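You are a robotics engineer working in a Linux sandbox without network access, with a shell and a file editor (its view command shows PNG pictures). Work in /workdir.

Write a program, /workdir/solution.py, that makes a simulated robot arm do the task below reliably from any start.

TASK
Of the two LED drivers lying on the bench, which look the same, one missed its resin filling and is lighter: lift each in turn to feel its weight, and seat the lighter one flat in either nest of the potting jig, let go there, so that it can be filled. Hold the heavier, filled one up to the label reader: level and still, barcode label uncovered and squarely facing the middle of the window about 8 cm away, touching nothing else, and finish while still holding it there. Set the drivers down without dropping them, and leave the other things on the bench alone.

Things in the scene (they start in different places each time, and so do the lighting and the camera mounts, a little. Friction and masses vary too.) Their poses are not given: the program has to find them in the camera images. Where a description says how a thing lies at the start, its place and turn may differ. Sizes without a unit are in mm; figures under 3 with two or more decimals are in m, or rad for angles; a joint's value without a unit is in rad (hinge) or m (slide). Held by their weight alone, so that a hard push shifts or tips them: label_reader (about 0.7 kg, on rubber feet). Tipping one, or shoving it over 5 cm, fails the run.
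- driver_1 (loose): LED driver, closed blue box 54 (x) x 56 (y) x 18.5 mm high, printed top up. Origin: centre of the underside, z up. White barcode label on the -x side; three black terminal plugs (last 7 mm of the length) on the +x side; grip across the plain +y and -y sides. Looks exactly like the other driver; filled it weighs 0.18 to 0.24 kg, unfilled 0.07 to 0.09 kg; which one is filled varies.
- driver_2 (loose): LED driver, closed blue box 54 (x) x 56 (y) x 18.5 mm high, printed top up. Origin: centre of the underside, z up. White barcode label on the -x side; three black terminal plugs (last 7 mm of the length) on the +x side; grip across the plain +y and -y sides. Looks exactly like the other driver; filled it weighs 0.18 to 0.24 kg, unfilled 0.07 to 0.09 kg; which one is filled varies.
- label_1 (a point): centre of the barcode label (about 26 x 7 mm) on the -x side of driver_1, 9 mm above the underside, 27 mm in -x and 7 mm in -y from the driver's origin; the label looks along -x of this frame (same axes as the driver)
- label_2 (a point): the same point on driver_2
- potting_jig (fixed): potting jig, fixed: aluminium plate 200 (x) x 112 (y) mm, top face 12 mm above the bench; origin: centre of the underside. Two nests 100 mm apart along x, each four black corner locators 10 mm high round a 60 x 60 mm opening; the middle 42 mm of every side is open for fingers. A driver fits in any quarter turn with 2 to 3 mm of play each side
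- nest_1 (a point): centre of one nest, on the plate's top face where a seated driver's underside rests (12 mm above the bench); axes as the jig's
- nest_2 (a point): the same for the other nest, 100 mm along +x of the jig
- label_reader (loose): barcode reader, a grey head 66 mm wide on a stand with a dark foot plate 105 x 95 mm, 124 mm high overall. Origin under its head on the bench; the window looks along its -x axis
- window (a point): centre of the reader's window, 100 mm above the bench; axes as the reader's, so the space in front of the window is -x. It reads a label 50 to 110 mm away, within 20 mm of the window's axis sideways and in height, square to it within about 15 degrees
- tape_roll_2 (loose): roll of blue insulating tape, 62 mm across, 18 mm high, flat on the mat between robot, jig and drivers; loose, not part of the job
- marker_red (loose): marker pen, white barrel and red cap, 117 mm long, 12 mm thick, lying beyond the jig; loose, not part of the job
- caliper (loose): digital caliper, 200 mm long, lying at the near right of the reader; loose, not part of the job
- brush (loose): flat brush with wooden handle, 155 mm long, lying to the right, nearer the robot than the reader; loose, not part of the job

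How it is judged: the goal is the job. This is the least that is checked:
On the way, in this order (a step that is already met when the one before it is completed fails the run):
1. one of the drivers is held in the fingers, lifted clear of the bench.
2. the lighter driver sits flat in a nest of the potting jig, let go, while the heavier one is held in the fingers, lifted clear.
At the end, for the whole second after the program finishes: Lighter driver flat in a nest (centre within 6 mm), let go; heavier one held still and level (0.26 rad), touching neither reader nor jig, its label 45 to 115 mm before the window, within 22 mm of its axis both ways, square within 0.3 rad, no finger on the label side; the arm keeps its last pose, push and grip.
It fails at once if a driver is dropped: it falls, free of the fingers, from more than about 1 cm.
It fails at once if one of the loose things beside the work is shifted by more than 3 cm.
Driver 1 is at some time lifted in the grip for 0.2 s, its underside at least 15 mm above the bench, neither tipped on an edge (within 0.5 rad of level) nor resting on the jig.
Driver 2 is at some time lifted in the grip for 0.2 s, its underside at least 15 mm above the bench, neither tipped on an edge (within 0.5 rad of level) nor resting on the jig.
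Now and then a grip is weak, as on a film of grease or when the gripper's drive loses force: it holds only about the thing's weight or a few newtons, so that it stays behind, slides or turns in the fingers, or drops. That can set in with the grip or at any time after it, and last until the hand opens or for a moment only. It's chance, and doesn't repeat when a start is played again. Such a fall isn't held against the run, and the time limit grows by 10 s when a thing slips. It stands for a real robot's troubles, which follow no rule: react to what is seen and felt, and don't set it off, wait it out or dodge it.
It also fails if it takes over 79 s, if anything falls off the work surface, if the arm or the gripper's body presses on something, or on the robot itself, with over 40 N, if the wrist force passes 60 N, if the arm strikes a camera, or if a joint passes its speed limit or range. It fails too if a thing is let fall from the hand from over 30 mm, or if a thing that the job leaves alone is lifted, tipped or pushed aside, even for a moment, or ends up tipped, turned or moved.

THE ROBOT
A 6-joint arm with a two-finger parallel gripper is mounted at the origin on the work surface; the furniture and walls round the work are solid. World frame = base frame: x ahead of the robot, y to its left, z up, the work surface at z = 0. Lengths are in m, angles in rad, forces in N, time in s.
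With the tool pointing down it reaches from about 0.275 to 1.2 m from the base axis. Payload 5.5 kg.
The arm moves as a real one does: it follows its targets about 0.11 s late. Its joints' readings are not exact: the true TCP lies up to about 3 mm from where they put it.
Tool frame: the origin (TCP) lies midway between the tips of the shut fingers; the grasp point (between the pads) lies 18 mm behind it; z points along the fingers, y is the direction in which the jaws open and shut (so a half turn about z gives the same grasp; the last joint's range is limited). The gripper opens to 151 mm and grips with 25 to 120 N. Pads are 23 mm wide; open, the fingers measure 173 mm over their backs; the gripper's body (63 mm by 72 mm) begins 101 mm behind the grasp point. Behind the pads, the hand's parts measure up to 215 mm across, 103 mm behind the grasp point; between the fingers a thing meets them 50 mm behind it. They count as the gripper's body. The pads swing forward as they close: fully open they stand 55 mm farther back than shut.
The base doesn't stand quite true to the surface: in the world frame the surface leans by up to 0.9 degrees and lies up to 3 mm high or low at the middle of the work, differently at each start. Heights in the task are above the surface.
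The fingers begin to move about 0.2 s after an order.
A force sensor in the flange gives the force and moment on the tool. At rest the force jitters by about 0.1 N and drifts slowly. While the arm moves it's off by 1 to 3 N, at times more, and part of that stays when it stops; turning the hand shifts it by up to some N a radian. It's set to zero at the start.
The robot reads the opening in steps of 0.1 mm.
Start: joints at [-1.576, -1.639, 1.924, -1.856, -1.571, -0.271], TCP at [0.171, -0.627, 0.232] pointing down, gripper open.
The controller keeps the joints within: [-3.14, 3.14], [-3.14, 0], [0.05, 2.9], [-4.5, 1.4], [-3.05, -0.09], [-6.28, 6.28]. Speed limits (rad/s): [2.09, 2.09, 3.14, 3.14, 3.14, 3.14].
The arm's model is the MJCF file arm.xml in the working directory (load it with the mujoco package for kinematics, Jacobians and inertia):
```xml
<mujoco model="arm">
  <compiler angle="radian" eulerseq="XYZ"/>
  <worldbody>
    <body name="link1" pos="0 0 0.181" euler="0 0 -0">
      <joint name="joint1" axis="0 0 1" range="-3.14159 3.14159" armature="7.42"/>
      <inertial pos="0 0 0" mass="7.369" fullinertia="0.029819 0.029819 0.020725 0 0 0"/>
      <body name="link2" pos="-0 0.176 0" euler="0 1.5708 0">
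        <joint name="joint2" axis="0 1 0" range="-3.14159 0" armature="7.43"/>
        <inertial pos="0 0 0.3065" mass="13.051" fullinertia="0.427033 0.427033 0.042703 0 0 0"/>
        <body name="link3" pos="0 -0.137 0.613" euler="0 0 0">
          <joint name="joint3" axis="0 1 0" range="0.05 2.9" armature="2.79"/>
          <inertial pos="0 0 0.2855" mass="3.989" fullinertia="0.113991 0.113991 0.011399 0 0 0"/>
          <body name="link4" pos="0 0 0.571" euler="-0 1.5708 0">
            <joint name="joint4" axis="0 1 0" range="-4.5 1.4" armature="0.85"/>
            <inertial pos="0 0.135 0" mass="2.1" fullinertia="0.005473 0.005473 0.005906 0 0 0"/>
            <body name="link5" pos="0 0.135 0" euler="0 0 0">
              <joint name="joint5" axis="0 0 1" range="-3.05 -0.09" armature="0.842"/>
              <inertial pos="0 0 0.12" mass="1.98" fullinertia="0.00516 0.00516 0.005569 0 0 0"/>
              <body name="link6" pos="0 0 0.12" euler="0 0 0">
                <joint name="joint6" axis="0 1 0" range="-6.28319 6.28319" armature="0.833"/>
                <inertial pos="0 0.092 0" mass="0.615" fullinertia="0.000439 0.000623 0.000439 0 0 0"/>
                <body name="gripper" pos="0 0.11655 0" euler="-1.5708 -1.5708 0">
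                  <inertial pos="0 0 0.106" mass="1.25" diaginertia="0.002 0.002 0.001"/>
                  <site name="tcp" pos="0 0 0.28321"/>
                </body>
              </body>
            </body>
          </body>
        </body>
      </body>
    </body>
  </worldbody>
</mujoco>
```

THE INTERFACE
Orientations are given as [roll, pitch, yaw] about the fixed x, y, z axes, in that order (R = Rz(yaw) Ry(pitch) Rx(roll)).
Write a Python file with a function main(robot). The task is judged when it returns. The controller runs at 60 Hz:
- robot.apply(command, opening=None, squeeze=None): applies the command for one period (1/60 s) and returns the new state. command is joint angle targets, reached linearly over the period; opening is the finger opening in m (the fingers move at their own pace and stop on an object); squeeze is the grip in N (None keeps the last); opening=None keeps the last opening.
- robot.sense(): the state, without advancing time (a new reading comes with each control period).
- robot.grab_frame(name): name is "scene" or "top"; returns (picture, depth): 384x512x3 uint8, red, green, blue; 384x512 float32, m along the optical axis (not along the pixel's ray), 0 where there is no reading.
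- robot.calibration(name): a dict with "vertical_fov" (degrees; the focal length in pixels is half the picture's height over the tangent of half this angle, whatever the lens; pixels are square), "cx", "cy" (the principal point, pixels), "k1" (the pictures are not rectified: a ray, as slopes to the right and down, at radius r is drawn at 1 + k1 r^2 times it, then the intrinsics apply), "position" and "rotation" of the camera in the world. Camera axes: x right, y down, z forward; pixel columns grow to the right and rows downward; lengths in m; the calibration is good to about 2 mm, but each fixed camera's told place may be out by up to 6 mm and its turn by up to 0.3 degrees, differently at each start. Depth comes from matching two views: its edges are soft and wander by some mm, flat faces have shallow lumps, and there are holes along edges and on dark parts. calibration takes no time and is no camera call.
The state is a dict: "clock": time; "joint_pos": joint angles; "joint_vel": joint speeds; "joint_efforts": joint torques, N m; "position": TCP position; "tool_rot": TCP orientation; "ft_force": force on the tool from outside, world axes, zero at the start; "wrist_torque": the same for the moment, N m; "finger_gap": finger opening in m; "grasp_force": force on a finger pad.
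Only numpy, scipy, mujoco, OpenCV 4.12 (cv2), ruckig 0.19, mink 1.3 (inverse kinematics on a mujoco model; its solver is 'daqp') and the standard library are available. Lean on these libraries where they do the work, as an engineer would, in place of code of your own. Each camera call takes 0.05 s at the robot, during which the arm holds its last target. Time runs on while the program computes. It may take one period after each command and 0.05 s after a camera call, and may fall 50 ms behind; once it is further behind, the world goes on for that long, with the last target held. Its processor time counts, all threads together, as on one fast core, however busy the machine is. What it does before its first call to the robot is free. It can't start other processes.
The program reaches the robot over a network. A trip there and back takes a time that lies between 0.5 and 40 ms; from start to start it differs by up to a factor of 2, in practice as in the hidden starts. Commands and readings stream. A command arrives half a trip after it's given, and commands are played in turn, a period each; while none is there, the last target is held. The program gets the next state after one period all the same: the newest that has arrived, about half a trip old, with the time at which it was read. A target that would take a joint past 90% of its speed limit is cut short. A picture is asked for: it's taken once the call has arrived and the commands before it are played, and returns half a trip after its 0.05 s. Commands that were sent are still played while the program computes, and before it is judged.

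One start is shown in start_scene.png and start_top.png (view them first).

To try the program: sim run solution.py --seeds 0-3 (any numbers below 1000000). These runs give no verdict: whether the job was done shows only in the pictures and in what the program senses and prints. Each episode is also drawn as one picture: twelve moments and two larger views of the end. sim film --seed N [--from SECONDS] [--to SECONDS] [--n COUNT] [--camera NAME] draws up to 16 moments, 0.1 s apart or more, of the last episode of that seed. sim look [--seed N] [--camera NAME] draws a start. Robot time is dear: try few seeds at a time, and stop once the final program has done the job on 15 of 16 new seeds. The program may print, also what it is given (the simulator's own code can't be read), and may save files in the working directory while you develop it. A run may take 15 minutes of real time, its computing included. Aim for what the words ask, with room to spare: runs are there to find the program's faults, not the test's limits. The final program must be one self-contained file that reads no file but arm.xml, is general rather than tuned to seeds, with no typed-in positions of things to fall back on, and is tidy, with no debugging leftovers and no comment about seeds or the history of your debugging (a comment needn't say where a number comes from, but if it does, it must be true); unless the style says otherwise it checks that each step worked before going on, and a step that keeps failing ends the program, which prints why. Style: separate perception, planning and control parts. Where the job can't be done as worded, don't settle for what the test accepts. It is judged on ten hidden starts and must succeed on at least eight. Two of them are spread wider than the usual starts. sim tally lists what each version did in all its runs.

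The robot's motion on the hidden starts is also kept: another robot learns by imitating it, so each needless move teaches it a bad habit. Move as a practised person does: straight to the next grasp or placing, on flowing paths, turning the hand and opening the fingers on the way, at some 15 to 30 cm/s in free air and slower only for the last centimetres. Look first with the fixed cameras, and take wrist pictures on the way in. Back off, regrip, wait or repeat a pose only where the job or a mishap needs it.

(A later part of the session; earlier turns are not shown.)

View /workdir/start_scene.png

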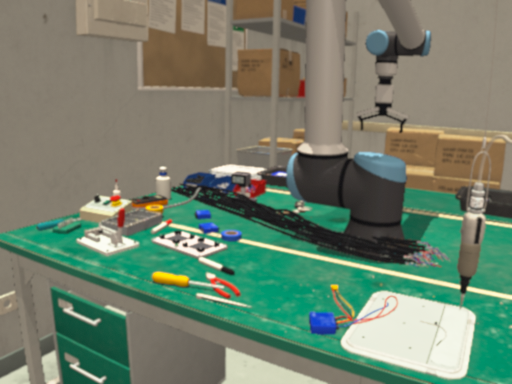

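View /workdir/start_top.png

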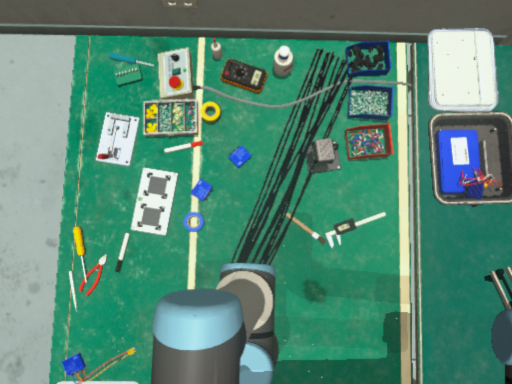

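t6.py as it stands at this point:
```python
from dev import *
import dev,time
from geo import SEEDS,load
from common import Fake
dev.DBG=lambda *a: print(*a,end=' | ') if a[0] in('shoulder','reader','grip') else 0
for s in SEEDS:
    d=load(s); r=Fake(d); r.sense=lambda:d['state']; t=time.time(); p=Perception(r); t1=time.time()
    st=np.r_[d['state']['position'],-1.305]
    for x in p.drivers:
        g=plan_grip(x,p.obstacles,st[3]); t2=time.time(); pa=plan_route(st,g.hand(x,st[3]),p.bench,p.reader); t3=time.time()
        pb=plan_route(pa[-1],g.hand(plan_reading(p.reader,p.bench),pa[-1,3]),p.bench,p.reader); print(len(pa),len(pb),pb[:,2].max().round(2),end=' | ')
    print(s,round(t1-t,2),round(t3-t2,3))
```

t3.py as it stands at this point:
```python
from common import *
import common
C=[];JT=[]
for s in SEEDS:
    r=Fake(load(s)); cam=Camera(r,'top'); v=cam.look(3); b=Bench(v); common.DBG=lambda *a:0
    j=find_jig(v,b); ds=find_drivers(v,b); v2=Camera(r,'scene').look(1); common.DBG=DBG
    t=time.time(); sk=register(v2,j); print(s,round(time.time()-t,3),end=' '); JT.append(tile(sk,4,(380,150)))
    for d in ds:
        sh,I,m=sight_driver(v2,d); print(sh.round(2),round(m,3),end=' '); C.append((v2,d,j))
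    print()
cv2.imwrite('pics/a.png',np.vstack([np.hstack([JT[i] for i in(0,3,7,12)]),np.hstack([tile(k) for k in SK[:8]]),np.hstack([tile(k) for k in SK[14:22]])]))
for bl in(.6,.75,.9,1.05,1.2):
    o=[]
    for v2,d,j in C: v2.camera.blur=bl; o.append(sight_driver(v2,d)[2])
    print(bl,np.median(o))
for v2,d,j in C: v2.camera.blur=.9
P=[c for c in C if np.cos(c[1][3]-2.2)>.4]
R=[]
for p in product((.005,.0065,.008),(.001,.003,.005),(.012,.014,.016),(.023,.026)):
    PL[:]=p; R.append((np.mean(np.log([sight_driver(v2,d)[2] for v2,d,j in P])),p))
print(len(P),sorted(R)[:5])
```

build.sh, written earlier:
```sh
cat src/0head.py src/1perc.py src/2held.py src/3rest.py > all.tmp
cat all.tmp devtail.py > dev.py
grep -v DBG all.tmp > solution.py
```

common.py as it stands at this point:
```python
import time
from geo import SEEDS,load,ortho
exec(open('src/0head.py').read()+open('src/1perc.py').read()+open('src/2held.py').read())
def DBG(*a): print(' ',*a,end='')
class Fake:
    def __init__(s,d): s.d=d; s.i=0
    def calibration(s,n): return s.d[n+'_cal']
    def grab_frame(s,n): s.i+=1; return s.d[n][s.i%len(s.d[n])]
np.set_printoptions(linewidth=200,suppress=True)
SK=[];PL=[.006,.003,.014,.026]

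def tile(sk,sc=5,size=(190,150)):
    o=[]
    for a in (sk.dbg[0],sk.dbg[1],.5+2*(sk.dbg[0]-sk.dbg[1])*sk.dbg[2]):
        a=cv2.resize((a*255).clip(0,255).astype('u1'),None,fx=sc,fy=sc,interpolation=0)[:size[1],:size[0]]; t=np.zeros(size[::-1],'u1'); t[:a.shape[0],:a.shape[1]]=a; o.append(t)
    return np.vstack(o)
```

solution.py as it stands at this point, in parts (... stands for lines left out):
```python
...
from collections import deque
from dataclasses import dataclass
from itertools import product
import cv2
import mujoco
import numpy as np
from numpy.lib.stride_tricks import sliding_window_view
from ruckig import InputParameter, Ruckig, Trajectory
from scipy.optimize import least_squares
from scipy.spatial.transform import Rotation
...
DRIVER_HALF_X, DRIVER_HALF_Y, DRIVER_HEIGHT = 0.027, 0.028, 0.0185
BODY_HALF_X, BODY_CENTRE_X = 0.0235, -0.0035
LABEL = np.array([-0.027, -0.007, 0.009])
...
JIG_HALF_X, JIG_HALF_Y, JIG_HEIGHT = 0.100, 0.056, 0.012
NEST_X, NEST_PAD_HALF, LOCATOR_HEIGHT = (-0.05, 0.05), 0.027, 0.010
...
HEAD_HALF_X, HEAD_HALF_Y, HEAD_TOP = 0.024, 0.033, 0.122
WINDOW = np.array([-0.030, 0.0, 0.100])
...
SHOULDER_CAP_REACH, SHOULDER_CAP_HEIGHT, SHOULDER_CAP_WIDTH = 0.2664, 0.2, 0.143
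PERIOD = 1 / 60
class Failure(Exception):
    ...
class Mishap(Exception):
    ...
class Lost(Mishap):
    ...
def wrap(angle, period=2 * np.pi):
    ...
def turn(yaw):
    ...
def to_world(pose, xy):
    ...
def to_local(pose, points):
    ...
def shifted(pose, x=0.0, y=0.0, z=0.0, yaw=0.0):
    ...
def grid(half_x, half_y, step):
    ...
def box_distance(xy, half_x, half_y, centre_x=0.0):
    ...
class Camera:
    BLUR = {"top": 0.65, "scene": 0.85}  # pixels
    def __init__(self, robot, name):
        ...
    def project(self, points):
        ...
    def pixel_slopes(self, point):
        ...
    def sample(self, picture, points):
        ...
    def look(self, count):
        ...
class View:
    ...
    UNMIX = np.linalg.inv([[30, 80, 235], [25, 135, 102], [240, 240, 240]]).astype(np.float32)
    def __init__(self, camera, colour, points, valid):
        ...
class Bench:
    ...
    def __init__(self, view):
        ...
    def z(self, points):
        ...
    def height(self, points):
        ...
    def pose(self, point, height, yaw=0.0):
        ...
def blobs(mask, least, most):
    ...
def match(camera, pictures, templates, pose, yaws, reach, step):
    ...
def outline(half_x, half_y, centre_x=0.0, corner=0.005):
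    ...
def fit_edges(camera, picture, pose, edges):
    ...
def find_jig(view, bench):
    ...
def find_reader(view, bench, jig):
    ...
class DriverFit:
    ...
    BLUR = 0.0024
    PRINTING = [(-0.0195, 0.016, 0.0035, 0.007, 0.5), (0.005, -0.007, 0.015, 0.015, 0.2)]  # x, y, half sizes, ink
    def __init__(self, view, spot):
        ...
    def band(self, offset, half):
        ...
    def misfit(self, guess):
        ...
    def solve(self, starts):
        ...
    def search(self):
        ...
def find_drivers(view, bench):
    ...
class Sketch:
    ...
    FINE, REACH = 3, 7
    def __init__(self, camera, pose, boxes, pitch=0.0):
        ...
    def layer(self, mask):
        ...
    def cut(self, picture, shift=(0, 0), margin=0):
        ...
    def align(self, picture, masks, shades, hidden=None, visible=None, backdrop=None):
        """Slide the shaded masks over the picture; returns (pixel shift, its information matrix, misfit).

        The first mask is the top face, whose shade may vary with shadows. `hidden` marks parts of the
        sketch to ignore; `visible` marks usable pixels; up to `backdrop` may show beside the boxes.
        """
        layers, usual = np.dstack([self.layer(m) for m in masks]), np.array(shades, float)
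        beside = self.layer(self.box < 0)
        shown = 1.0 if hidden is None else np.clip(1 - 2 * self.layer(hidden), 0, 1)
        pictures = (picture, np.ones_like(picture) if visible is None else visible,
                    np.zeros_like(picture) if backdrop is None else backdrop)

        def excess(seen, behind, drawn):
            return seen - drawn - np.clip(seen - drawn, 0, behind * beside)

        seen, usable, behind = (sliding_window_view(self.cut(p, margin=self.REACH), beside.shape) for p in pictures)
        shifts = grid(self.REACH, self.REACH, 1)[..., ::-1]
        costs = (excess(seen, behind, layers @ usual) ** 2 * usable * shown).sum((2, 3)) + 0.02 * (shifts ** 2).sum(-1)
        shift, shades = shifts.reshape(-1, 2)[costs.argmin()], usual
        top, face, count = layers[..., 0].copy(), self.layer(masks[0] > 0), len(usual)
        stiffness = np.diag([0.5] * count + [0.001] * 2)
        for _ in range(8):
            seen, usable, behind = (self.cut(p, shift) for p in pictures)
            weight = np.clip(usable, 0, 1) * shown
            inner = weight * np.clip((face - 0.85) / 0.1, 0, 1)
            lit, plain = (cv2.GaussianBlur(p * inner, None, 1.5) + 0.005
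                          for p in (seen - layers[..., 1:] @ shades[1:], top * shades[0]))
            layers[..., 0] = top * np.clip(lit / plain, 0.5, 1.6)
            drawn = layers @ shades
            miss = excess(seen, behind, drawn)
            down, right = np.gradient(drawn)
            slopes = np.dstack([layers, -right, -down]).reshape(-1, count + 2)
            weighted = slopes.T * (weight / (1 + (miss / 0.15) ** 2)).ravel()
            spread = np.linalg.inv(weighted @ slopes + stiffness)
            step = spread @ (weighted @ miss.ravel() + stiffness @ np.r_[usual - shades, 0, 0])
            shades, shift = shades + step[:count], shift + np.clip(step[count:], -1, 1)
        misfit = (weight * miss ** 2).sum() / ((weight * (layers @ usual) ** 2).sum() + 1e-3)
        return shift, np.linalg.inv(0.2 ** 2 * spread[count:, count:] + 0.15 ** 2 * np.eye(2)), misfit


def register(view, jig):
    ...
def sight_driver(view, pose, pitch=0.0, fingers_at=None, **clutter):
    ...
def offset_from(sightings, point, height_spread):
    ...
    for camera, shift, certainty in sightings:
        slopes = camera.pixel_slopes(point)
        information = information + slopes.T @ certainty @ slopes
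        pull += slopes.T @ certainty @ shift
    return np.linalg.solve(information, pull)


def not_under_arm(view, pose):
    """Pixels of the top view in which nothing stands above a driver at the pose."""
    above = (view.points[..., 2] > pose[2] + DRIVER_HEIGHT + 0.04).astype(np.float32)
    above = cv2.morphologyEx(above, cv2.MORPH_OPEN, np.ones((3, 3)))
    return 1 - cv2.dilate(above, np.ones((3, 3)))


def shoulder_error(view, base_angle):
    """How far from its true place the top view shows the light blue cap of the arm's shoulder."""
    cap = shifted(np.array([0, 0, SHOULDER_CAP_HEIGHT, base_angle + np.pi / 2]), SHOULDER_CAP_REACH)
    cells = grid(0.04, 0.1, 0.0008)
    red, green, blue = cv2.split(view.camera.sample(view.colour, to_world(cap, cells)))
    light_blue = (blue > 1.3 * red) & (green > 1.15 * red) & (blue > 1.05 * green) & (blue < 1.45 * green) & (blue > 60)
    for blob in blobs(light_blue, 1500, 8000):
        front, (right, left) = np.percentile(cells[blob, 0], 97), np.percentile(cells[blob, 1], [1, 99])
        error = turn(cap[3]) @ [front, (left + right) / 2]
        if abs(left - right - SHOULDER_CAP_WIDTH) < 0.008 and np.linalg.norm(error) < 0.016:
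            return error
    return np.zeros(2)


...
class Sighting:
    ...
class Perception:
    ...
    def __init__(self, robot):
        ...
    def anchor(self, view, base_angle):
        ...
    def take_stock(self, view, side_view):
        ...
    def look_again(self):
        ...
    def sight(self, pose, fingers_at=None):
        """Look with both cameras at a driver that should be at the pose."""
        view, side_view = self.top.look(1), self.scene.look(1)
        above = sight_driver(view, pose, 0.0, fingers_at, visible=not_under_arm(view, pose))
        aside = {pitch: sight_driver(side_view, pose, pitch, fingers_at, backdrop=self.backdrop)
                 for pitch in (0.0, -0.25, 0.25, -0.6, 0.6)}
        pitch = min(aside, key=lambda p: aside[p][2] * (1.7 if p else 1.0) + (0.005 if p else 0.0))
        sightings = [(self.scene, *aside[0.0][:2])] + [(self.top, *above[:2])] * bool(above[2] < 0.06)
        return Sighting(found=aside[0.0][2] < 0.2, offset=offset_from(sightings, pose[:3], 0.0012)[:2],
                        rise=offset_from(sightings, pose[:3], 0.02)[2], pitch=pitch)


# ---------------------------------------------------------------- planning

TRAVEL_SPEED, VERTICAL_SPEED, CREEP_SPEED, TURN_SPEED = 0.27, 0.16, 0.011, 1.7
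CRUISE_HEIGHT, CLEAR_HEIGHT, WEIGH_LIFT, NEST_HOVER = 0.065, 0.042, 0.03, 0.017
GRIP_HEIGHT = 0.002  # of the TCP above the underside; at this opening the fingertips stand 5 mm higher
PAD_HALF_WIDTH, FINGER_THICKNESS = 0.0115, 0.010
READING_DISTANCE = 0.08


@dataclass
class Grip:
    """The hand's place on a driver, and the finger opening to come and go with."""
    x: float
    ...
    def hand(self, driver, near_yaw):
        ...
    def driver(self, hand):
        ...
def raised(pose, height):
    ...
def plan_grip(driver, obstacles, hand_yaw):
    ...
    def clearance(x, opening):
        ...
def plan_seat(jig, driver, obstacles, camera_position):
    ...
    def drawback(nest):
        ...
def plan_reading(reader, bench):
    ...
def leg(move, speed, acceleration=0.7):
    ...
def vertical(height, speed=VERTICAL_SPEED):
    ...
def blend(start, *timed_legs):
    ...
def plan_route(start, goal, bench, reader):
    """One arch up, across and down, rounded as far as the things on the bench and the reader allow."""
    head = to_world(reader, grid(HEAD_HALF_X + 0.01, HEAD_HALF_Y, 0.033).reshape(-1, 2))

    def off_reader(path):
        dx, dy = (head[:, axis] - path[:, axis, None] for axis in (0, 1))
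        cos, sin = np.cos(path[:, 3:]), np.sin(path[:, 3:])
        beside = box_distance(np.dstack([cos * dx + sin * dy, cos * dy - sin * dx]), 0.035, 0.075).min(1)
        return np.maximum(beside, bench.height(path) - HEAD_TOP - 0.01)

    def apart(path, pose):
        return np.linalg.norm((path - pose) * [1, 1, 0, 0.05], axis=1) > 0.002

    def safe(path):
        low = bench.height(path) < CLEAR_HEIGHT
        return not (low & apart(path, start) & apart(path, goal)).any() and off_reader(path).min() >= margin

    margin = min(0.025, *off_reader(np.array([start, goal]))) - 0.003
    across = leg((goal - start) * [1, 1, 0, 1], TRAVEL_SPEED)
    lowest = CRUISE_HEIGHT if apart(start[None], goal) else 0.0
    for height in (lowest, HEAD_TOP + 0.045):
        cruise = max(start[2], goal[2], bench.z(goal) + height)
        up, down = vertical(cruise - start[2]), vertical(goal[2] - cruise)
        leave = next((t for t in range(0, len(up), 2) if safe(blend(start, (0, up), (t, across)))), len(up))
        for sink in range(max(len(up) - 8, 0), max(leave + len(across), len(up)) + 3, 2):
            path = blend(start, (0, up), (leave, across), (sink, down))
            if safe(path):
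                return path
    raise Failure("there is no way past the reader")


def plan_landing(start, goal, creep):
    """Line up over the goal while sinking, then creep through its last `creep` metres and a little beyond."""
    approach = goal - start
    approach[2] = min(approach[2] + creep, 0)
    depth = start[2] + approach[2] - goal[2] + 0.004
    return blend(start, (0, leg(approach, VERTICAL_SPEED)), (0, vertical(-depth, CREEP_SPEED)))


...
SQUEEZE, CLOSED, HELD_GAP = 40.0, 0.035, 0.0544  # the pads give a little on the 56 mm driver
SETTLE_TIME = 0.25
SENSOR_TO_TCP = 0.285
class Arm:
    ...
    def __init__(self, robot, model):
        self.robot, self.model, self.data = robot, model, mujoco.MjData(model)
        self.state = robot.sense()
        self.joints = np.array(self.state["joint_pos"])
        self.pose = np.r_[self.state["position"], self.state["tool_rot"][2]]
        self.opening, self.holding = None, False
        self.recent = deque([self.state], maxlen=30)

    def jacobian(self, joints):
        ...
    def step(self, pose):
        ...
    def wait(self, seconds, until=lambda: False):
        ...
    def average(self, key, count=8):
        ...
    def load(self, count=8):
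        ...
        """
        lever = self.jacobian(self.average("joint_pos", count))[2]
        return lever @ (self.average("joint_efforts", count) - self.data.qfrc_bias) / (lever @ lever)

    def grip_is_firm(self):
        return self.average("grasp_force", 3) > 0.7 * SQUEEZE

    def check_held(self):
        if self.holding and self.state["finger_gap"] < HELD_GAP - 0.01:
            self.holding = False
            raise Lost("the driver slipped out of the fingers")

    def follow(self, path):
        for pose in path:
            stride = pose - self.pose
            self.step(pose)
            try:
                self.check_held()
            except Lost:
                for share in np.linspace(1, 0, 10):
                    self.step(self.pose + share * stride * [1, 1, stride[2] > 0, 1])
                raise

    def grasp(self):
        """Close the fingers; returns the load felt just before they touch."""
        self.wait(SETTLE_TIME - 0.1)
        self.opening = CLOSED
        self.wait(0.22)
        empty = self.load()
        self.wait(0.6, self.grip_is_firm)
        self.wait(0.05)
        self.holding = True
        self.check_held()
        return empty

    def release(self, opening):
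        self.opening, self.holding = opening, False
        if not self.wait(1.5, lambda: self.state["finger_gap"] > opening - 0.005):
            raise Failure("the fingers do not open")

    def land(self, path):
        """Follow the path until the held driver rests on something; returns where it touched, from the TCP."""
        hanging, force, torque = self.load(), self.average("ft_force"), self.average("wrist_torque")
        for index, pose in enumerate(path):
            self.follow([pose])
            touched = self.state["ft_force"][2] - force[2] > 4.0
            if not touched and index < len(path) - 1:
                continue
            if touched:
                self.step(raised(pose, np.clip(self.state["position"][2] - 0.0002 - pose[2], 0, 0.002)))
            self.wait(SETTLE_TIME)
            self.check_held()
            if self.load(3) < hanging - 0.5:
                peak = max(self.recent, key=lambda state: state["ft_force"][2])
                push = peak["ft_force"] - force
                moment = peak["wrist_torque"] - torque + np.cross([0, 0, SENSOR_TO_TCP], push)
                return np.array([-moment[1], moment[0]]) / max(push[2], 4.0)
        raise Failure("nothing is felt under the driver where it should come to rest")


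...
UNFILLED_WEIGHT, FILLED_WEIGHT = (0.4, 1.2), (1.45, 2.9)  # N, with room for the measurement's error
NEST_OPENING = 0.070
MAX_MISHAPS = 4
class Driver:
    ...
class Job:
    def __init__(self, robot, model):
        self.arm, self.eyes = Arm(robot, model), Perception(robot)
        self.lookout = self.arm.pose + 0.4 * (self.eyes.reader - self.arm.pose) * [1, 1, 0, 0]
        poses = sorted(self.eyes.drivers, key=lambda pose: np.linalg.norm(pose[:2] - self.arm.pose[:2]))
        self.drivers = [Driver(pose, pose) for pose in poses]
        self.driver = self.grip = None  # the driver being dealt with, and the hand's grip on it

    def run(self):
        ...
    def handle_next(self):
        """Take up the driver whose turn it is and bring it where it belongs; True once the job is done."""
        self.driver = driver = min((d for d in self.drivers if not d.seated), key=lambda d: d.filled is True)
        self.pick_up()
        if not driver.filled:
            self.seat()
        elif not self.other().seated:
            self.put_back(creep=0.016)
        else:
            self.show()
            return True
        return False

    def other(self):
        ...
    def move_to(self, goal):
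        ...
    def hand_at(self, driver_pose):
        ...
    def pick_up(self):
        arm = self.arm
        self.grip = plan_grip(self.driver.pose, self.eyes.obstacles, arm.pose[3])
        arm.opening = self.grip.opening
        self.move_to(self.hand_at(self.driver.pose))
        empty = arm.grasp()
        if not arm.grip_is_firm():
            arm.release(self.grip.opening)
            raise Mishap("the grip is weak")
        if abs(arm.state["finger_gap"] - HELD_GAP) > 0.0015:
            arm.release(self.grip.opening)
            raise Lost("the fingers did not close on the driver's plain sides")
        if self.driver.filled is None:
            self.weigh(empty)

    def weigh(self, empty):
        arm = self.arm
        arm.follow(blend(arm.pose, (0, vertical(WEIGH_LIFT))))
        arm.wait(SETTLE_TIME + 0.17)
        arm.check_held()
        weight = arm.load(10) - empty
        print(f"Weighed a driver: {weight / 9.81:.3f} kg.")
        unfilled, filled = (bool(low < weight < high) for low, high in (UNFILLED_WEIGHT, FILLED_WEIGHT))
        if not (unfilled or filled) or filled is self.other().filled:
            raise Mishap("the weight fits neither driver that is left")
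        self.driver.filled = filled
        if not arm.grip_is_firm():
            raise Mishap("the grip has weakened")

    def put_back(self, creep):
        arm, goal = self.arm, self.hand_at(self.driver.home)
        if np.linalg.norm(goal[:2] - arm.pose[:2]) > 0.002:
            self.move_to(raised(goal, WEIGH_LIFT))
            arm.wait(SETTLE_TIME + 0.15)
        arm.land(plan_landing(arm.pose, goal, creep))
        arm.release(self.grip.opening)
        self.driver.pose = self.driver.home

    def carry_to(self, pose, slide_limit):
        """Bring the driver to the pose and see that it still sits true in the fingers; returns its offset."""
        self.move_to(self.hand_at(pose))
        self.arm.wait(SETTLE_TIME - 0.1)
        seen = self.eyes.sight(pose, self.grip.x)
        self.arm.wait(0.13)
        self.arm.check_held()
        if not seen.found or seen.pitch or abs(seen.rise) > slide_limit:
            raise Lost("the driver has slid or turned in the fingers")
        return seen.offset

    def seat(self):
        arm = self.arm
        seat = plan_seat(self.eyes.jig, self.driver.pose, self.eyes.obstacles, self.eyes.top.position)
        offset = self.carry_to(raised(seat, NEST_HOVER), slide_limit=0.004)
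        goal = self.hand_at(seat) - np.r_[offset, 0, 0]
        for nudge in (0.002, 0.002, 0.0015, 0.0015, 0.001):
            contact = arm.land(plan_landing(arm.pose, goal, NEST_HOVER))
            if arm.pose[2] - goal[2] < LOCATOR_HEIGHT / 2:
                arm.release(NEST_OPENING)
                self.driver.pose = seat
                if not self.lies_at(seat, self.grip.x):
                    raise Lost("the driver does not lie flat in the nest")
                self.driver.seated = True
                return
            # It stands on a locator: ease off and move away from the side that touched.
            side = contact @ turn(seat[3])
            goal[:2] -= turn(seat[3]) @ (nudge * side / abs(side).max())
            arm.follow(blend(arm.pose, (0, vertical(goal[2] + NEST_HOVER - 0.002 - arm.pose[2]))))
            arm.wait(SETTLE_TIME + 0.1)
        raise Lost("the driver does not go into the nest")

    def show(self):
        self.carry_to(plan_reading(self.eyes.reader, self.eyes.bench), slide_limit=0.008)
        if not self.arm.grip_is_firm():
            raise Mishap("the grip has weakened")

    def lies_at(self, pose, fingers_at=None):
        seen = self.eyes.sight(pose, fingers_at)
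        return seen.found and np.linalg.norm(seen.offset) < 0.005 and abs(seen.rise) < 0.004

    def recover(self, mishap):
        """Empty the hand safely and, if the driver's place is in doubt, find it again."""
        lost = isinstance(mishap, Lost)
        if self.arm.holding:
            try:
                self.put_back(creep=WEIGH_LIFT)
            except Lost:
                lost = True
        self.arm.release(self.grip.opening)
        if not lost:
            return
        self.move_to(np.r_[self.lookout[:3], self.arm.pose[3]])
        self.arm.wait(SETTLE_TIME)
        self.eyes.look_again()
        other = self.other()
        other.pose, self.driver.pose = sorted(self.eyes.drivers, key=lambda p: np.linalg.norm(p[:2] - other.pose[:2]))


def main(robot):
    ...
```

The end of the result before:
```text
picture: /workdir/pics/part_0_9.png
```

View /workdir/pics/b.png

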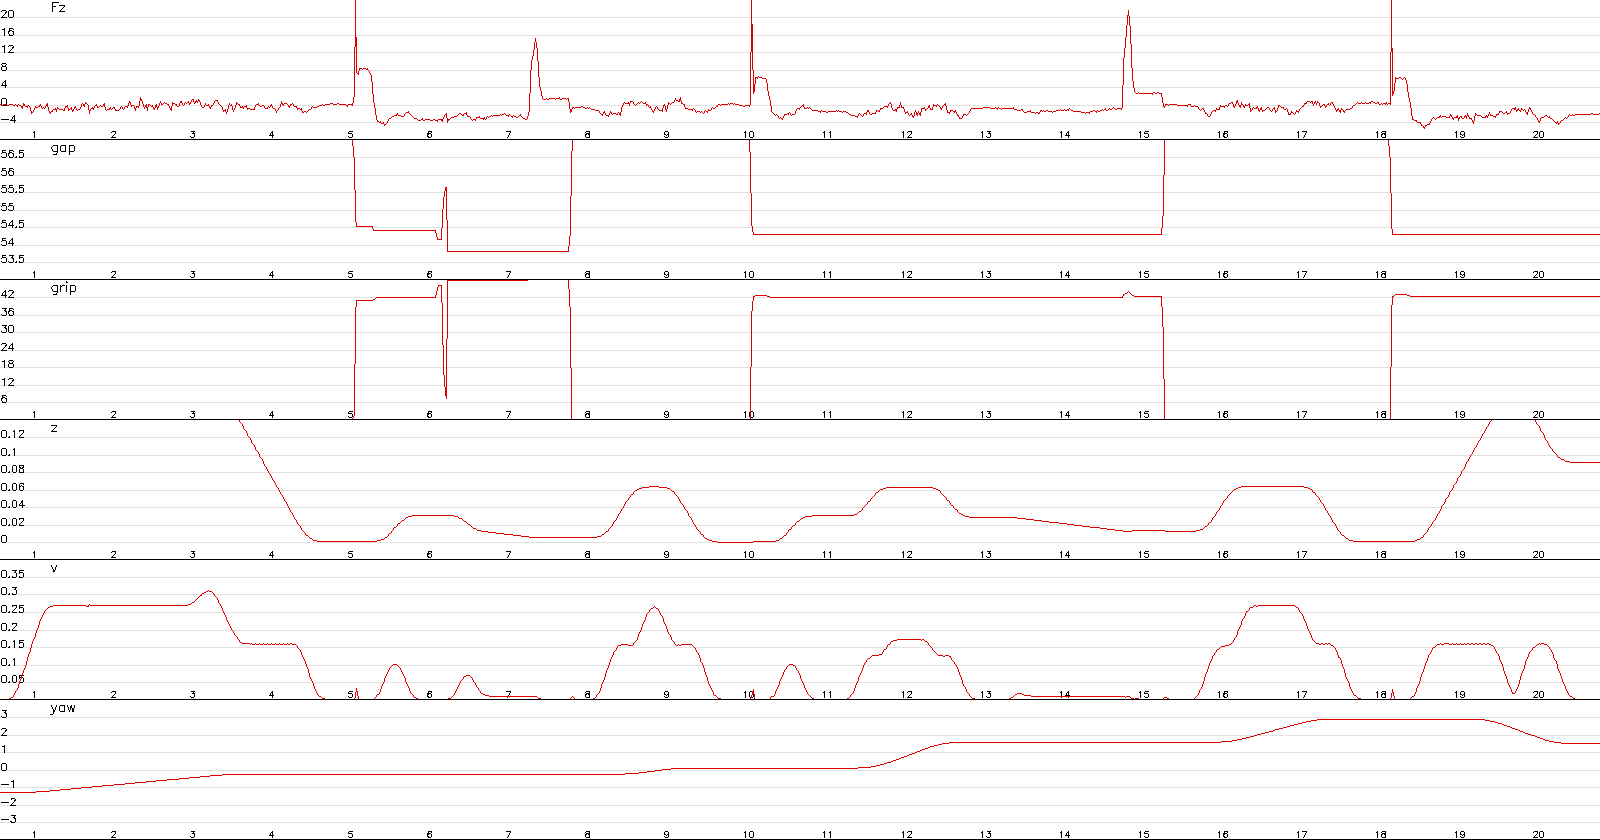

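```bash
cd /workdir; python - <<'E'
def sub(s,a,b):
    assert a in s,a
    return s.replace(a,b)
s=open('src/2held.py').read()
s=sub(s,"np.clip((face - 0.85) / 0.1, 0, 1)","np.clip((face - 0.55) / 0.3, 0, 1)")
s=sub(s,"shades, shift = shades + step[:count], shift + np.clip(step[count:], -1, 1)","shades, shift = np.maximum(shades + step[:count], 0.4 * usual), shift + np.clip(step[count:], -1, 1)")
s=sub(s,"(weight * (layers @ usual) ** 2).sum() + 1e-3","(weight * drawn ** 2).sum() + 0.01")
a=s.index("def not_under_arm"); b=s.index("def shoulder_error")
s=s[:a]+'''def unblocked(view, pose):
    """Pixels in which nothing stands well in front of a driver at the pose."""
    towards = view.camera.position - pose[:3]
    lead = (view.points - pose[:3]) @ towards / np.linalg.norm(towards)
    blocked = ((lead > 0.06) & (view.points[..., 2] > pose[2]) | (lead > 0.3)).astype(np.float32)
    blocked = cv2.morphologyEx(blocked, cv2.MORPH_OPEN, np.ones((3, 3)))
    return 1 - cv2.dilate(blocked, np.ones((3, 3)))


'''+s[b:]
s=sub(s,"not_under_arm(view, pose))\n","unblocked(view, pose))\n        visible = unblocked(side_view, pose)\n")
s=sub(s,"fingers_at, backdrop=self.backdrop)","fingers_at, visible=visible, backdrop=self.backdrop)")
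s=sub(s,"aside[0.0][2] < 0.2","aside[0.0][2] < 0.3")
open('src/2held.py','w').write(s)

s=open('src/3rest.py').read()
s=sub(s,"0.27, 0.16, 0.011, 1.7","0.26, 0.18, 0.012, 1.7")
s=sub(s,"0.042, 0.03, 0.017","0.042, 0.03, 0.02")
a=s.index("    across = leg((goal"); b=s.index("def plan_landing")
s=s[:a]+'''    straight = leg((goal - start) * [1, 1, 0, 1], TRAVEL_SPEED)
    away = ((start + goal) / 2 - reader) * [1, 1, 0, 0]
    bow = np.outer(np.sin(np.linspace(0, np.pi, len(straight))) ** 2, away / np.linalg.norm(away))
    lowest = CRUISE_HEIGHT if apart(start[None], goal) else 0.0
    swerves = [s for s in (0.0, 0.015, 0.03, 0.05, 0.08) if s <= 0.05 * (len(straight) * PERIOD) ** 2]
    for height, swerve in [(lowest, s) for s in swerves] + [(OVER_READER, 0.0)]:
        cruise = max(start[2], goal[2], bench.z(goal) + height)
        up, across, down = vertical(cruise - start[2]), straight + swerve * bow, vertical(goal[2] - cruise)
        leave = next((t for t in range(0, len(up), 2) if safe(blend(start, (0, up), (t, across)))), len(up))
        for sink in range(max(len(up) - 8, 0), max(leave + len(across), len(up)) + 3, 2):
            path = blend(start, (0, up), (leave, across), (sink, down))
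            if safe(path):
                return path
    raise Failure("there is no way past the reader")


'''+s[b:]
s=sub(s,'''"""One arch up, across and down, rounded as far as the things on the bench and the reader allow."""''','''"""One arch up, across and down, as round as the things on the bench allow, and round or over the reader."""''')
s=sub(s,"READING_DISTANCE = 0.08","READING_DISTANCE, OVER_READER = 0.08, HEAD_TOP + 0.045")
a=s.index("    def check_held"); b=s.index("    def grasp(")
s=s[:a]+'''    def check_held(self):
        """Raise if the driver is gone or, once per grip, if the pads' force shows that it is slipping."""
        if self.holding and self.state["finger_gap"] < HELD_GAP - 0.01:
            self.holding, self.steady_force = False, None
            raise Mishap("the driver slipped out of the fingers")
        if self.steady_force and abs(self.state["grasp_force"] - self.steady_force) > 3.5:
            self.steady_force = None
            raise Mishap("the driver is slipping in the fingers")

    def follow(self, path):
        """Follow the path; brake if the grip fails, and back off if the hand bumps into something."""
        for pose in path:
            stride = pose - self.pose
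            self.step(pose)
            if stride[2] < 0 and self.state["ft_force"][2] > 25:
                self.stop_on_contact()
                self.follow(blend(self.pose, (0, vertical(0.01))))
                raise Lost("the hand came down on something")
            try:
                self.check_held()
            except Mishap:
                for share in np.linspace(1, 0, 14):
                    self.step(self.pose + stride * share ** np.array([1, 1, 4, 1]))
                raise

    def stop_on_contact(self):
        """The arm lags its target, so bring the target back to the height it has reached."""
        height = self.state["position"][2] - 0.0002
        while self.pose[2] < height - 1e-6:
            self.step(raised(self.pose, min(height - self.pose[2], 0.006)))

    def hold(self, seconds):
        self.follow([self.pose] * round(seconds / PERIOD))

'''+s[b:]
s=sub(s,"        self.holding = True\n","        self.holding, self.steady_force = True, self.state[\"grasp_force\"]\n")
s=sub(s,"self.opening, self.holding = None, False","self.opening, self.holding, self.steady_force = None, False, None")
s=sub(s,"self.opening, self.holding = opening, False","self.opening, self.holding, self.steady_force = opening, False, None")
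s=sub(s,"""        for index, pose in enumerate(path):
            self.follow([pose])
""","""        self.steady_force = None
        for index, pose in enumerate(path):
            self.follow([pose])
""")
s=sub(s,"""self.step(raised(pose, np.clip(self.state["position"][2] - 0.0002 - pose[2], 0, 0.002)))""","self.stop_on_contact()")
s=sub(s,"""        arm.wait(SETTLE_TIME + 0.17)
        arm.check_held()
""","""        arm.hold(SETTLE_TIME + 0.17)
""")
s=sub(s,"""        if not arm.grip_is_firm():
            raise Mishap("the grip has weakened")
""","")
s=sub(s,"""        if not self.arm.grip_is_firm():
            raise Mishap("the grip has weakened")
""","")
s=sub(s,"""        self.arm.wait(SETTLE_TIME - 0.1)
        seen""","""        self.arm.hold(SETTLE_TIME - 0.1)
        seen""")
s=sub(s,"""        self.arm.wait(0.13)
        self.arm.check_held()
""","""        self.arm.hold(0.13)
""")
s=sub(s,"slide_limit=0.004","slide_limit=0.005"); s=sub(s,"slide_limit=0.008","slide_limit=0.011")
s=sub(s,"plan_landing(arm.pose, goal, NEST_HOVER)","plan_landing(arm.pose, goal, CREEP)")
s=sub(s,"goal[2] + NEST_HOVER - 0.002 - arm.pose[2]","goal[2] + CREEP - arm.pose[2]")
s=sub(s,"self.put_back(creep=0.016)","self.put_back(CREEP)")
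s=sub(s,"NEST_HOVER = 0.065, 0.042, 0.03, 0.02","NEST_HOVER, CREEP = 0.065, 0.042, 0.03, 0.02, 0.016")
a=s.index("    def put_back"); b=s.index("    def carry_to")
s=s[:a]+'''    def put_back(self, creep):
        """Set the driver down from just above its place on the bench."""
        self.driver.pose = self.driver.home
        self.arm.land(plan_landing(self.arm.pose, self.hand_at(self.driver.home), creep))
        self.arm.release(self.grip.opening)

'''+s[b:]
a=s.index("    def lies_at"); b=s.index("        self.arm.wait(SETTLE_TIME)\n        self.eyes.look_again")
s=s[:a]+'''    def lies_at(self, pose):
        seen = self.eyes.sight(pose, self.grip.x)
        DBG('lies', seen)
        return seen.found and np.linalg.norm(seen.offset) < 0.0045 and abs(seen.rise) < 0.006

    def is_over(self, pose):
        return np.linalg.norm((self.hand_at(pose) - self.arm.pose) * [1, 1, 0, 0.05]) < 0.002

    def recover(self, mishap):
        """Set down what is still in the hand and, unless the driver is seen right under it, find it again."""
        arm = self.arm
        try:
            arm.hold(SETTLE_TIME + 0.1)
            if arm.holding:
                if not self.is_over(self.driver.home):
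                    self.move_to(raised(self.hand_at(self.driver.home), WEIGH_LIFT))
                    arm.hold(SETTLE_TIME + 0.1)
                self.put_back(WEIGH_LIFT)
        except Mishap as another:
            print(f"Mishap: {another}.")
            if arm.holding:
                raise Failure("the driver cannot be set down") from another
        arm.release(self.grip.opening)
        if not isinstance(mishap, Lost) and self.is_over(self.driver.pose) and self.lies_at(self.driver.pose):
            return
        self.move_to(np.r_[self.lookout, OVER_READER, arm.pose[3]])
'''+s[b:].replace("self.arm.wait(SETTLE_TIME)","arm.wait(SETTLE_TIME)")
s=sub(s,"self.arm.pose + 0.4 * (self.eyes.reader - self.arm.pose) * [1, 1, 0, 0]","0.4 * self.arm.pose[:2] + 0.6 * self.eyes.reader[:2]  # here the arm hides no driver")
open('src/3rest.py','w').write(s)
E
sh build.sh; python t6.py | sed 's/.*reader//; s/grip[^|]*|//g'; sed -i '/^for bl in/,$d' t3.py; python t3.py | sed 's/register//'; sed -n '/^class Arm/,$p' solution.py
```

```text
 [1.23] 0 6 |  216 127 0.09 |  255 135 0.09 | 0 0.28 0.003
 [1.39] 0 14 |  251 131 0.09 |  243 119 0.09 | 1 0.26 0.003
 [1.41] 0 4 |  249 105 0.09 |  239 120 0.09 | 2 0.27 0.003
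 [1.39] 0 21 |  230 83 0.09 |  262 112 0.09 | 4 0.26 0.004
 [1.4] 0 9 |  252 146 0.09 |  244 111 0.09 | 6 0.27 0.003
 [1.32] 0 13 |  251 96 0.09 |  243 105 0.09 | 7 0.25 0.003
 [1.38] 0 4 |  227 108 0.09 |  238 96 0.09 | 9 0.25 0.004
 [1.34] 0 9 |  238 92 0.09 |  222 58 0.09 | 11 0.25 0.003
 [1.36] 0 11 |  234 89 0.09 |  220 56 0.09 | 14 0.26 0.003
 [1.36] 0 9 |  244 94 0.09 |  250 104 0.09 | 16 0.26 0.003
 [1.25] 0 10 |  225 90 0.09 |  245 109 0.09 | 17 0.24 0.003
 [1.31] 0 9 |  227 137 0.09 |  230 110 0.09 | 18 0.26 0.003
 [1.2] 0 9 |  252 151 0.09 |  228 144 0.09 | 20 0.25 0.003
 [1.3] 0 6 |  224 133 0.09 |  220 130 0.09 | 21 0.29 0.003
 [1.4] 0 6 |  242 93 0.09 |  246 81 0.09 | 23 0.28 0.004
 [1.39] 0 8 |  218 100 0.09 |  222 116 0.09 | 24 0.29 0.004
 [1.33] 0 13 |  243 120 0.09 |  247 133 0.09 | 25 0.29 0.003
   [4.08 2.45] 0.1738 [1.   0.58 0.69 0.45 0.29 0.22]0 0.017 [0.25 0.46] 0.02 [0.55 0.41] 0.025 
   [-0.71  0.98] 0.1355 [0.97 0.44 0.58 0.45 0.24 0.16]1 0.015 [-0.15  0.35] 0.773 [0.07 0.08] 0.499 
   [1.26 5.63] 0.3393 [0.92 0.58 0.78 0.37 0.2  0.14]2 0.016 [-0.26  0.3 ] 0.239 [-0.37  0.16] 0.134 
   [-1.64 -1.02] 0.1271 [1.01 0.5  0.74 0.47 0.33 0.25]4 0.017 [-0.34 -0.15] 0.098 [-0.39  0.01] 0.012 
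   [-2.73 -0.52] 0.2444 [0.98 0.48 0.68 0.44 0.26 0.2 ]6 0.024 [0.07 0.16] 0.021 [-0.02  0.11] 0.038 
   [1.57 2.52] 0.2358 [1.04 0.51 0.43 0.44 0.26 0.21]7 0.022 [0.06 0.25] 0.03 [-0.12 -0.04] 0.025 
   [3.18 0.28] 0.1466 [1.06 0.56 0.64 0.45 0.23 0.19]9 0.015 [0.08 0.13] 0.31 [-0.19  0.2 ] 0.614 
   [-1.8   0.46] 0.0808 [0.87 0.52 0.81 0.32 0.15 0.13]11 0.019 [-0.67  0.22] 0.008 [-0.31  0.21] 0.012 
   [-0.98  0.98] 0.1221 [0.97 0.56 0.52 0.36 0.23 0.2 ]14 0.022 [0.18 0.17] 0.011 [-0.65  0.48] 0.171 
   [-2.48  2.61] 0.348 [1.02 0.48 0.56 0.43 0.24 0.16]16 0.026 [0.05 0.36] 0.025 [0.2  0.36] 0.122 
   [-3.49 -0.12] 0.264 [1.   0.58 0.68 0.41 0.24 0.17]17 0.023 [-0.57  0.24] 0.343 [-0.67  0.08] 0.009 
   [2.67 1.19] 0.2402 [0.99 0.67 0.52 0.47 0.29 0.23]18 0.029 [-0.05 -0.43] 0.011 [ 0.58 -0.52] 0.059 
   [-0.3   0.14] 0.2997 [0.93 0.55 0.57 0.31 0.19 0.16]20 0.027 [0.26 0.15] 0.062 [0.86 0.15] 0.429 
   [2.35 0.25] 0.1578 [1.05 0.38 0.47 0.47 0.24 0.19]21 0.026 [ 0.1  -0.06] 0.02 [-1.19  0.31] 0.344 
   [1.65 0.92] 0.1854 [0.91 0.64 0.95 0.39 0.24 0.2 ]23 0.029 [-0.62 -0.09] 0.034 [-0.83 -0.05] 0.015 
   [-1.06 -0.28] 0.1734 [1.02 0.64 0.7  0.47 0.26 0.16]24 0.027 [-0.02 -0.06] 0.44 [-0.64 -0.38] 0.685 
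   [ 2.14 -0.82] 0.1137 [0.99 0.42 0.62 0.37 0.2  0.17]25 0.026 [0.68 0.24] 0.013 [0.5  0.26] 0.014 
class Arm:
    """Follows hand paths, works the fingers, and feels weight and contact."""

    def __init__(self, robot, model):
        self.robot, self.model, self.data = robot, model, mujoco.MjData(model)
        self.state = robot.sense()
        self.joints = np.array(self.state["joint_pos"])
        self.pose = np.r_[self.state["position"], self.state["tool_rot"][2]]
        self.opening, self.holding, self.steady_force = None, False, None
        self.recent = deque([self.state], maxlen=30)

    def jacobian(self, joints):
        """The TCP's Jacobian; leaves the model evaluated at these joint angles."""
        self.data.qpos[:] = joints
        mujoco.mj_forward(self.model, self.data)
        jacobian = np.zeros((6, 6))
        mujoco.mj_jacSite(self.model, self.data, jacobian[:3], jacobian[3:], self.model.site("tcp").id)
        return jacobian

    def step(self, pose):
        wanted, tcp = Rotation.from_euler("xyz", [np.pi, 0, pose[3]]).as_matrix(), self.data.site("tcp")
        for _ in range(2):
            jacobian = self.jacobian(self.joints)
            twist = Rotation.from_matrix(wanted @ tcp.xmat.reshape(3, 3).T).as_rotvec()
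            self.joints = self.joints + np.linalg.solve(jacobian, np.r_[pose[:3] - tcp.xpos, twist])
        self.pose, self.state = pose, self.robot.apply(self.joints, self.opening, SQUEEZE)
        self.recent.append(self.state)

    def wait(self, seconds, until=lambda: False):
        for _ in range(round(seconds / PERIOD)):
            self.step(self.pose)
            if until():
                return True
        return False

    def average(self, key, count=8):
        return np.mean([state[key] for state in list(self.recent)[-count:]], 0)

    def load(self, count=8):
        """Downward force on the resting hand, up to an offset, from the joint torques beyond the arm's own weight.

        The flange sensor shifts with every move by about as much as the drivers differ; the joint torques do not.
        """
        lever = self.jacobian(self.average("joint_pos", count))[2]
        return lever @ (self.average("joint_efforts", count) - self.data.qfrc_bias) / (lever @ lever)

    def grip_is_firm(self):
        return self.average("grasp_force", 3) > 0.7 * SQUEEZE

    def check_held(self):
        """Raise if the driver is gone or, once per grip, if the pads' force shows that it is slipping."""
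        if self.holding and self.state["finger_gap"] < HELD_GAP - 0.01:
            self.holding, self.steady_force = False, None
            raise Mishap("the driver slipped out of the fingers")
        if self.steady_force and abs(self.state["grasp_force"] - self.steady_force) > 3.5:
            self.steady_force = None
            raise Mishap("the driver is slipping in the fingers")

    def follow(self, path):
        """Follow the path; brake if the grip fails, and back off if the hand bumps into something."""
        for pose in path:
            stride = pose - self.pose
            self.step(pose)
            if stride[2] < 0 and self.state["ft_force"][2] > 25:
                self.stop_on_contact()
                self.follow(blend(self.pose, (0, vertical(0.01))))
                raise Lost("the hand came down on something")
            try:
                self.check_held()
            except Mishap:
                for share in np.linspace(1, 0, 14):
                    self.step(self.pose + stride * share ** np.array([1, 1, 4, 1]))
                raise

    def stop_on_contact(self):
        """The arm lags its target, so bring the target back to the height it has reached."""
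        height = self.state["position"][2] - 0.0002
        while self.pose[2] < height - 1e-6:
            self.step(raised(self.pose, min(height - self.pose[2], 0.006)))

    def hold(self, seconds):
        self.follow([self.pose] * round(seconds / PERIOD))

    def grasp(self):
        """Close the fingers; returns the load felt just before they touch."""
        self.wait(SETTLE_TIME - 0.1)
        self.opening = CLOSED
        self.wait(0.22)
        empty = self.load()
        self.wait(0.6, self.grip_is_firm)
        self.wait(0.05)
        self.holding, self.steady_force = True, self.state["grasp_force"]
        self.check_held()
        return empty

    def release(self, opening):
        self.opening, self.holding, self.steady_force = opening, False, None
        if not self.wait(1.5, lambda: self.state["finger_gap"] > opening - 0.005):
            raise Failure("the fingers do not open")

    def land(self, path):
        """Follow the path until the held driver rests on something; returns where it touched, from the TCP."""
        hanging, force, torque = self.load(), self.average("ft_force"), self.average("wrist_torque")
        self.steady_force = None
        for index, pose in enumerate(path):
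            self.follow([pose])
            touched = self.state["ft_force"][2] - force[2] > 4.0
            if not touched and index < len(path) - 1:
                continue
            if touched:
                self.stop_on_contact()
            self.wait(SETTLE_TIME)
            self.check_held()
            if self.load(3) < hanging - 0.5:
                peak = max(self.recent, key=lambda state: state["ft_force"][2])
                push = peak["ft_force"] - force
                moment = peak["wrist_torque"] - torque + np.cross([0, 0, SENSOR_TO_TCP], push)
                return np.array([-moment[1], moment[0]]) / max(push[2], 4.0)
        raise Failure("nothing is felt under the driver where it should come to rest")


# ---------------------------------------------------------------- the job

UNFILLED_WEIGHT, FILLED_WEIGHT = (0.4, 1.2), (1.45, 2.9)  # N, with room for the measurement's error
NEST_OPENING = 0.070
MAX_MISHAPS = 4


@dataclass(eq=False)
class Driver:
    pose: np.ndarray  # where it last lay
    home: np.ndarray  # its place on the bench
    filled: bool | None = None
    seated: bool = False


class Job:
    def __init__(self, robot, model):
        self.arm, self.eyes = Arm(robot, model), Perception(robot)
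        self.lookout = 0.4 * self.arm.pose[:2] + 0.6 * self.eyes.reader[:2]  # here the arm hides no driver
        poses = sorted(self.eyes.drivers, key=lambda pose: np.linalg.norm(pose[:2] - self.arm.pose[:2]))
        self.drivers = [Driver(pose, pose) for pose in poses]
        self.driver = self.grip = None  # the driver being dealt with, and the hand's grip on it

    def run(self):
        for mishaps in range(MAX_MISHAPS + 1):
            try:
                while not self.handle_next():
                    pass
                return
            except Mishap as mishap:
                print(f"Mishap: {mishap}.")
                self.recover(mishap)
                if mishaps == MAX_MISHAPS:
                    raise Failure(f"it keeps going wrong: {mishap}") from mishap

    def handle_next(self):
        """Take up the driver whose turn it is and bring it where it belongs; True once the job is done."""
        self.driver = driver = min((d for d in self.drivers if not d.seated), key=lambda d: d.filled is True)
        self.pick_up()
        if not driver.filled:
            self.seat()
        elif not self.other().seated:
            self.put_back(CREEP)
        else:
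            self.show()
            return True
        return False

    def other(self):
        return next(d for d in self.drivers if d is not self.driver)

    def move_to(self, goal):
        self.arm.follow(plan_route(self.arm.pose, goal, self.eyes.bench, self.eyes.reader))

    def hand_at(self, driver_pose):
        return self.grip.hand(driver_pose, self.arm.pose[3])

    def pick_up(self):
        arm = self.arm
        self.grip = plan_grip(self.driver.pose, self.eyes.obstacles, arm.pose[3])
        arm.opening = self.grip.opening
        self.move_to(self.hand_at(self.driver.pose))
        empty = arm.grasp()
        if not arm.grip_is_firm():
            arm.release(self.grip.opening)
            raise Mishap("the grip is weak")
        if abs(arm.state["finger_gap"] - HELD_GAP) > 0.0015:
            arm.release(self.grip.opening)
            raise Lost("the fingers did not close on the driver's plain sides")
        if self.driver.filled is None:
            self.weigh(empty)

    def weigh(self, empty):
        arm = self.arm
        arm.follow(blend(arm.pose, (0, vertical(WEIGH_LIFT))))
        arm.hold(SETTLE_TIME + 0.17)
        weight = arm.load(10) - empty
        print(f"Weighed a driver: {weight / 9.81:.3f} kg.")
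        unfilled, filled = (bool(low < weight < high) for low, high in (UNFILLED_WEIGHT, FILLED_WEIGHT))
        if not (unfilled or filled) or filled is self.other().filled:
            raise Mishap("the weight fits neither driver that is left")
        self.driver.filled = filled

    def put_back(self, creep):
        """Set the driver down from just above its place on the bench."""
        self.driver.pose = self.driver.home
        self.arm.land(plan_landing(self.arm.pose, self.hand_at(self.driver.home), creep))
        self.arm.release(self.grip.opening)

    def carry_to(self, pose, slide_limit):
        """Bring the driver to the pose and see that it still sits true in the fingers; returns its offset."""
        self.move_to(self.hand_at(pose))
        self.arm.hold(SETTLE_TIME - 0.1)
        seen = self.eyes.sight(pose, self.grip.x)
        self.arm.hold(0.13)
        if not seen.found or seen.pitch or abs(seen.rise) > slide_limit:
            raise Lost("the driver has slid or turned in the fingers")
        return seen.offset

    def seat(self):
        arm = self.arm
        seat = plan_seat(self.eyes.jig, self.driver.pose, self.eyes.obstacles, self.eyes.top.position)
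        offset = self.carry_to(raised(seat, NEST_HOVER), slide_limit=0.005)
        goal = self.hand_at(seat) - np.r_[offset, 0, 0]
        for nudge in (0.002, 0.002, 0.0015, 0.0015, 0.001):
            contact = arm.land(plan_landing(arm.pose, goal, CREEP))
            if arm.pose[2] - goal[2] < LOCATOR_HEIGHT / 2:
                arm.release(NEST_OPENING)
                self.driver.pose = seat
                if not self.lies_at(seat, self.grip.x):
                    raise Lost("the driver does not lie flat in the nest")
                self.driver.seated = True
                return
            # It stands on a locator: ease off and move away from the side that touched.
            side = contact @ turn(seat[3])
            goal[:2] -= turn(seat[3]) @ (nudge * side / abs(side).max())
            arm.follow(blend(arm.pose, (0, vertical(goal[2] + CREEP - arm.pose[2]))))
            arm.wait(SETTLE_TIME + 0.1)
        raise Lost("the driver does not go into the nest")

    def show(self):
        self.carry_to(plan_reading(self.eyes.reader, self.eyes.bench), slide_limit=0.011)

    def lies_at(self, pose):
        seen = self.eyes.sight(pose, self.grip.x)
        return seen.found and np.linalg.norm(seen.offset) < 0.0045 and abs(seen.rise) < 0.006

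    def is_over(self, pose):
        return np.linalg.norm((self.hand_at(pose) - self.arm.pose) * [1, 1, 0, 0.05]) < 0.002

    def recover(self, mishap):
        """Set down what is still in the hand and, unless the driver is seen right under it, find it again."""
        arm = self.arm
        try:
            arm.hold(SETTLE_TIME + 0.1)
            if arm.holding:
                if not self.is_over(self.driver.home):
                    self.move_to(raised(self.hand_at(self.driver.home), WEIGH_LIFT))
                    arm.hold(SETTLE_TIME + 0.1)
                self.put_back(WEIGH_LIFT)
        except Mishap as another:
            print(f"Mishap: {another}.")
            if arm.holding:
                raise Failure("the driver cannot be set down") from another
        arm.release(self.grip.opening)
        if not isinstance(mishap, Lost) and self.is_over(self.driver.pose) and self.lies_at(self.driver.pose):
            return
        self.move_to(np.r_[self.lookout, OVER_READER, arm.pose[3]])
        arm.wait(SETTLE_TIME)
        self.eyes.look_again()
        other = self.other()
        other.pose, self.driver.pose = sorted(self.eyes.drivers, key=lambda p: np.linalg.norm(p[:2] - other.pose[:2]))


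def main(robot):
    model = mujoco.MjModel.from_xml_path("arm.xml")
    try:
        Job(robot, model).run()
    except Failure as failure:
        print(f"Stopped: {failure}.")
    else:
        print("Done: the lighter driver is in the jig and the heavier one is before the reader.")
```

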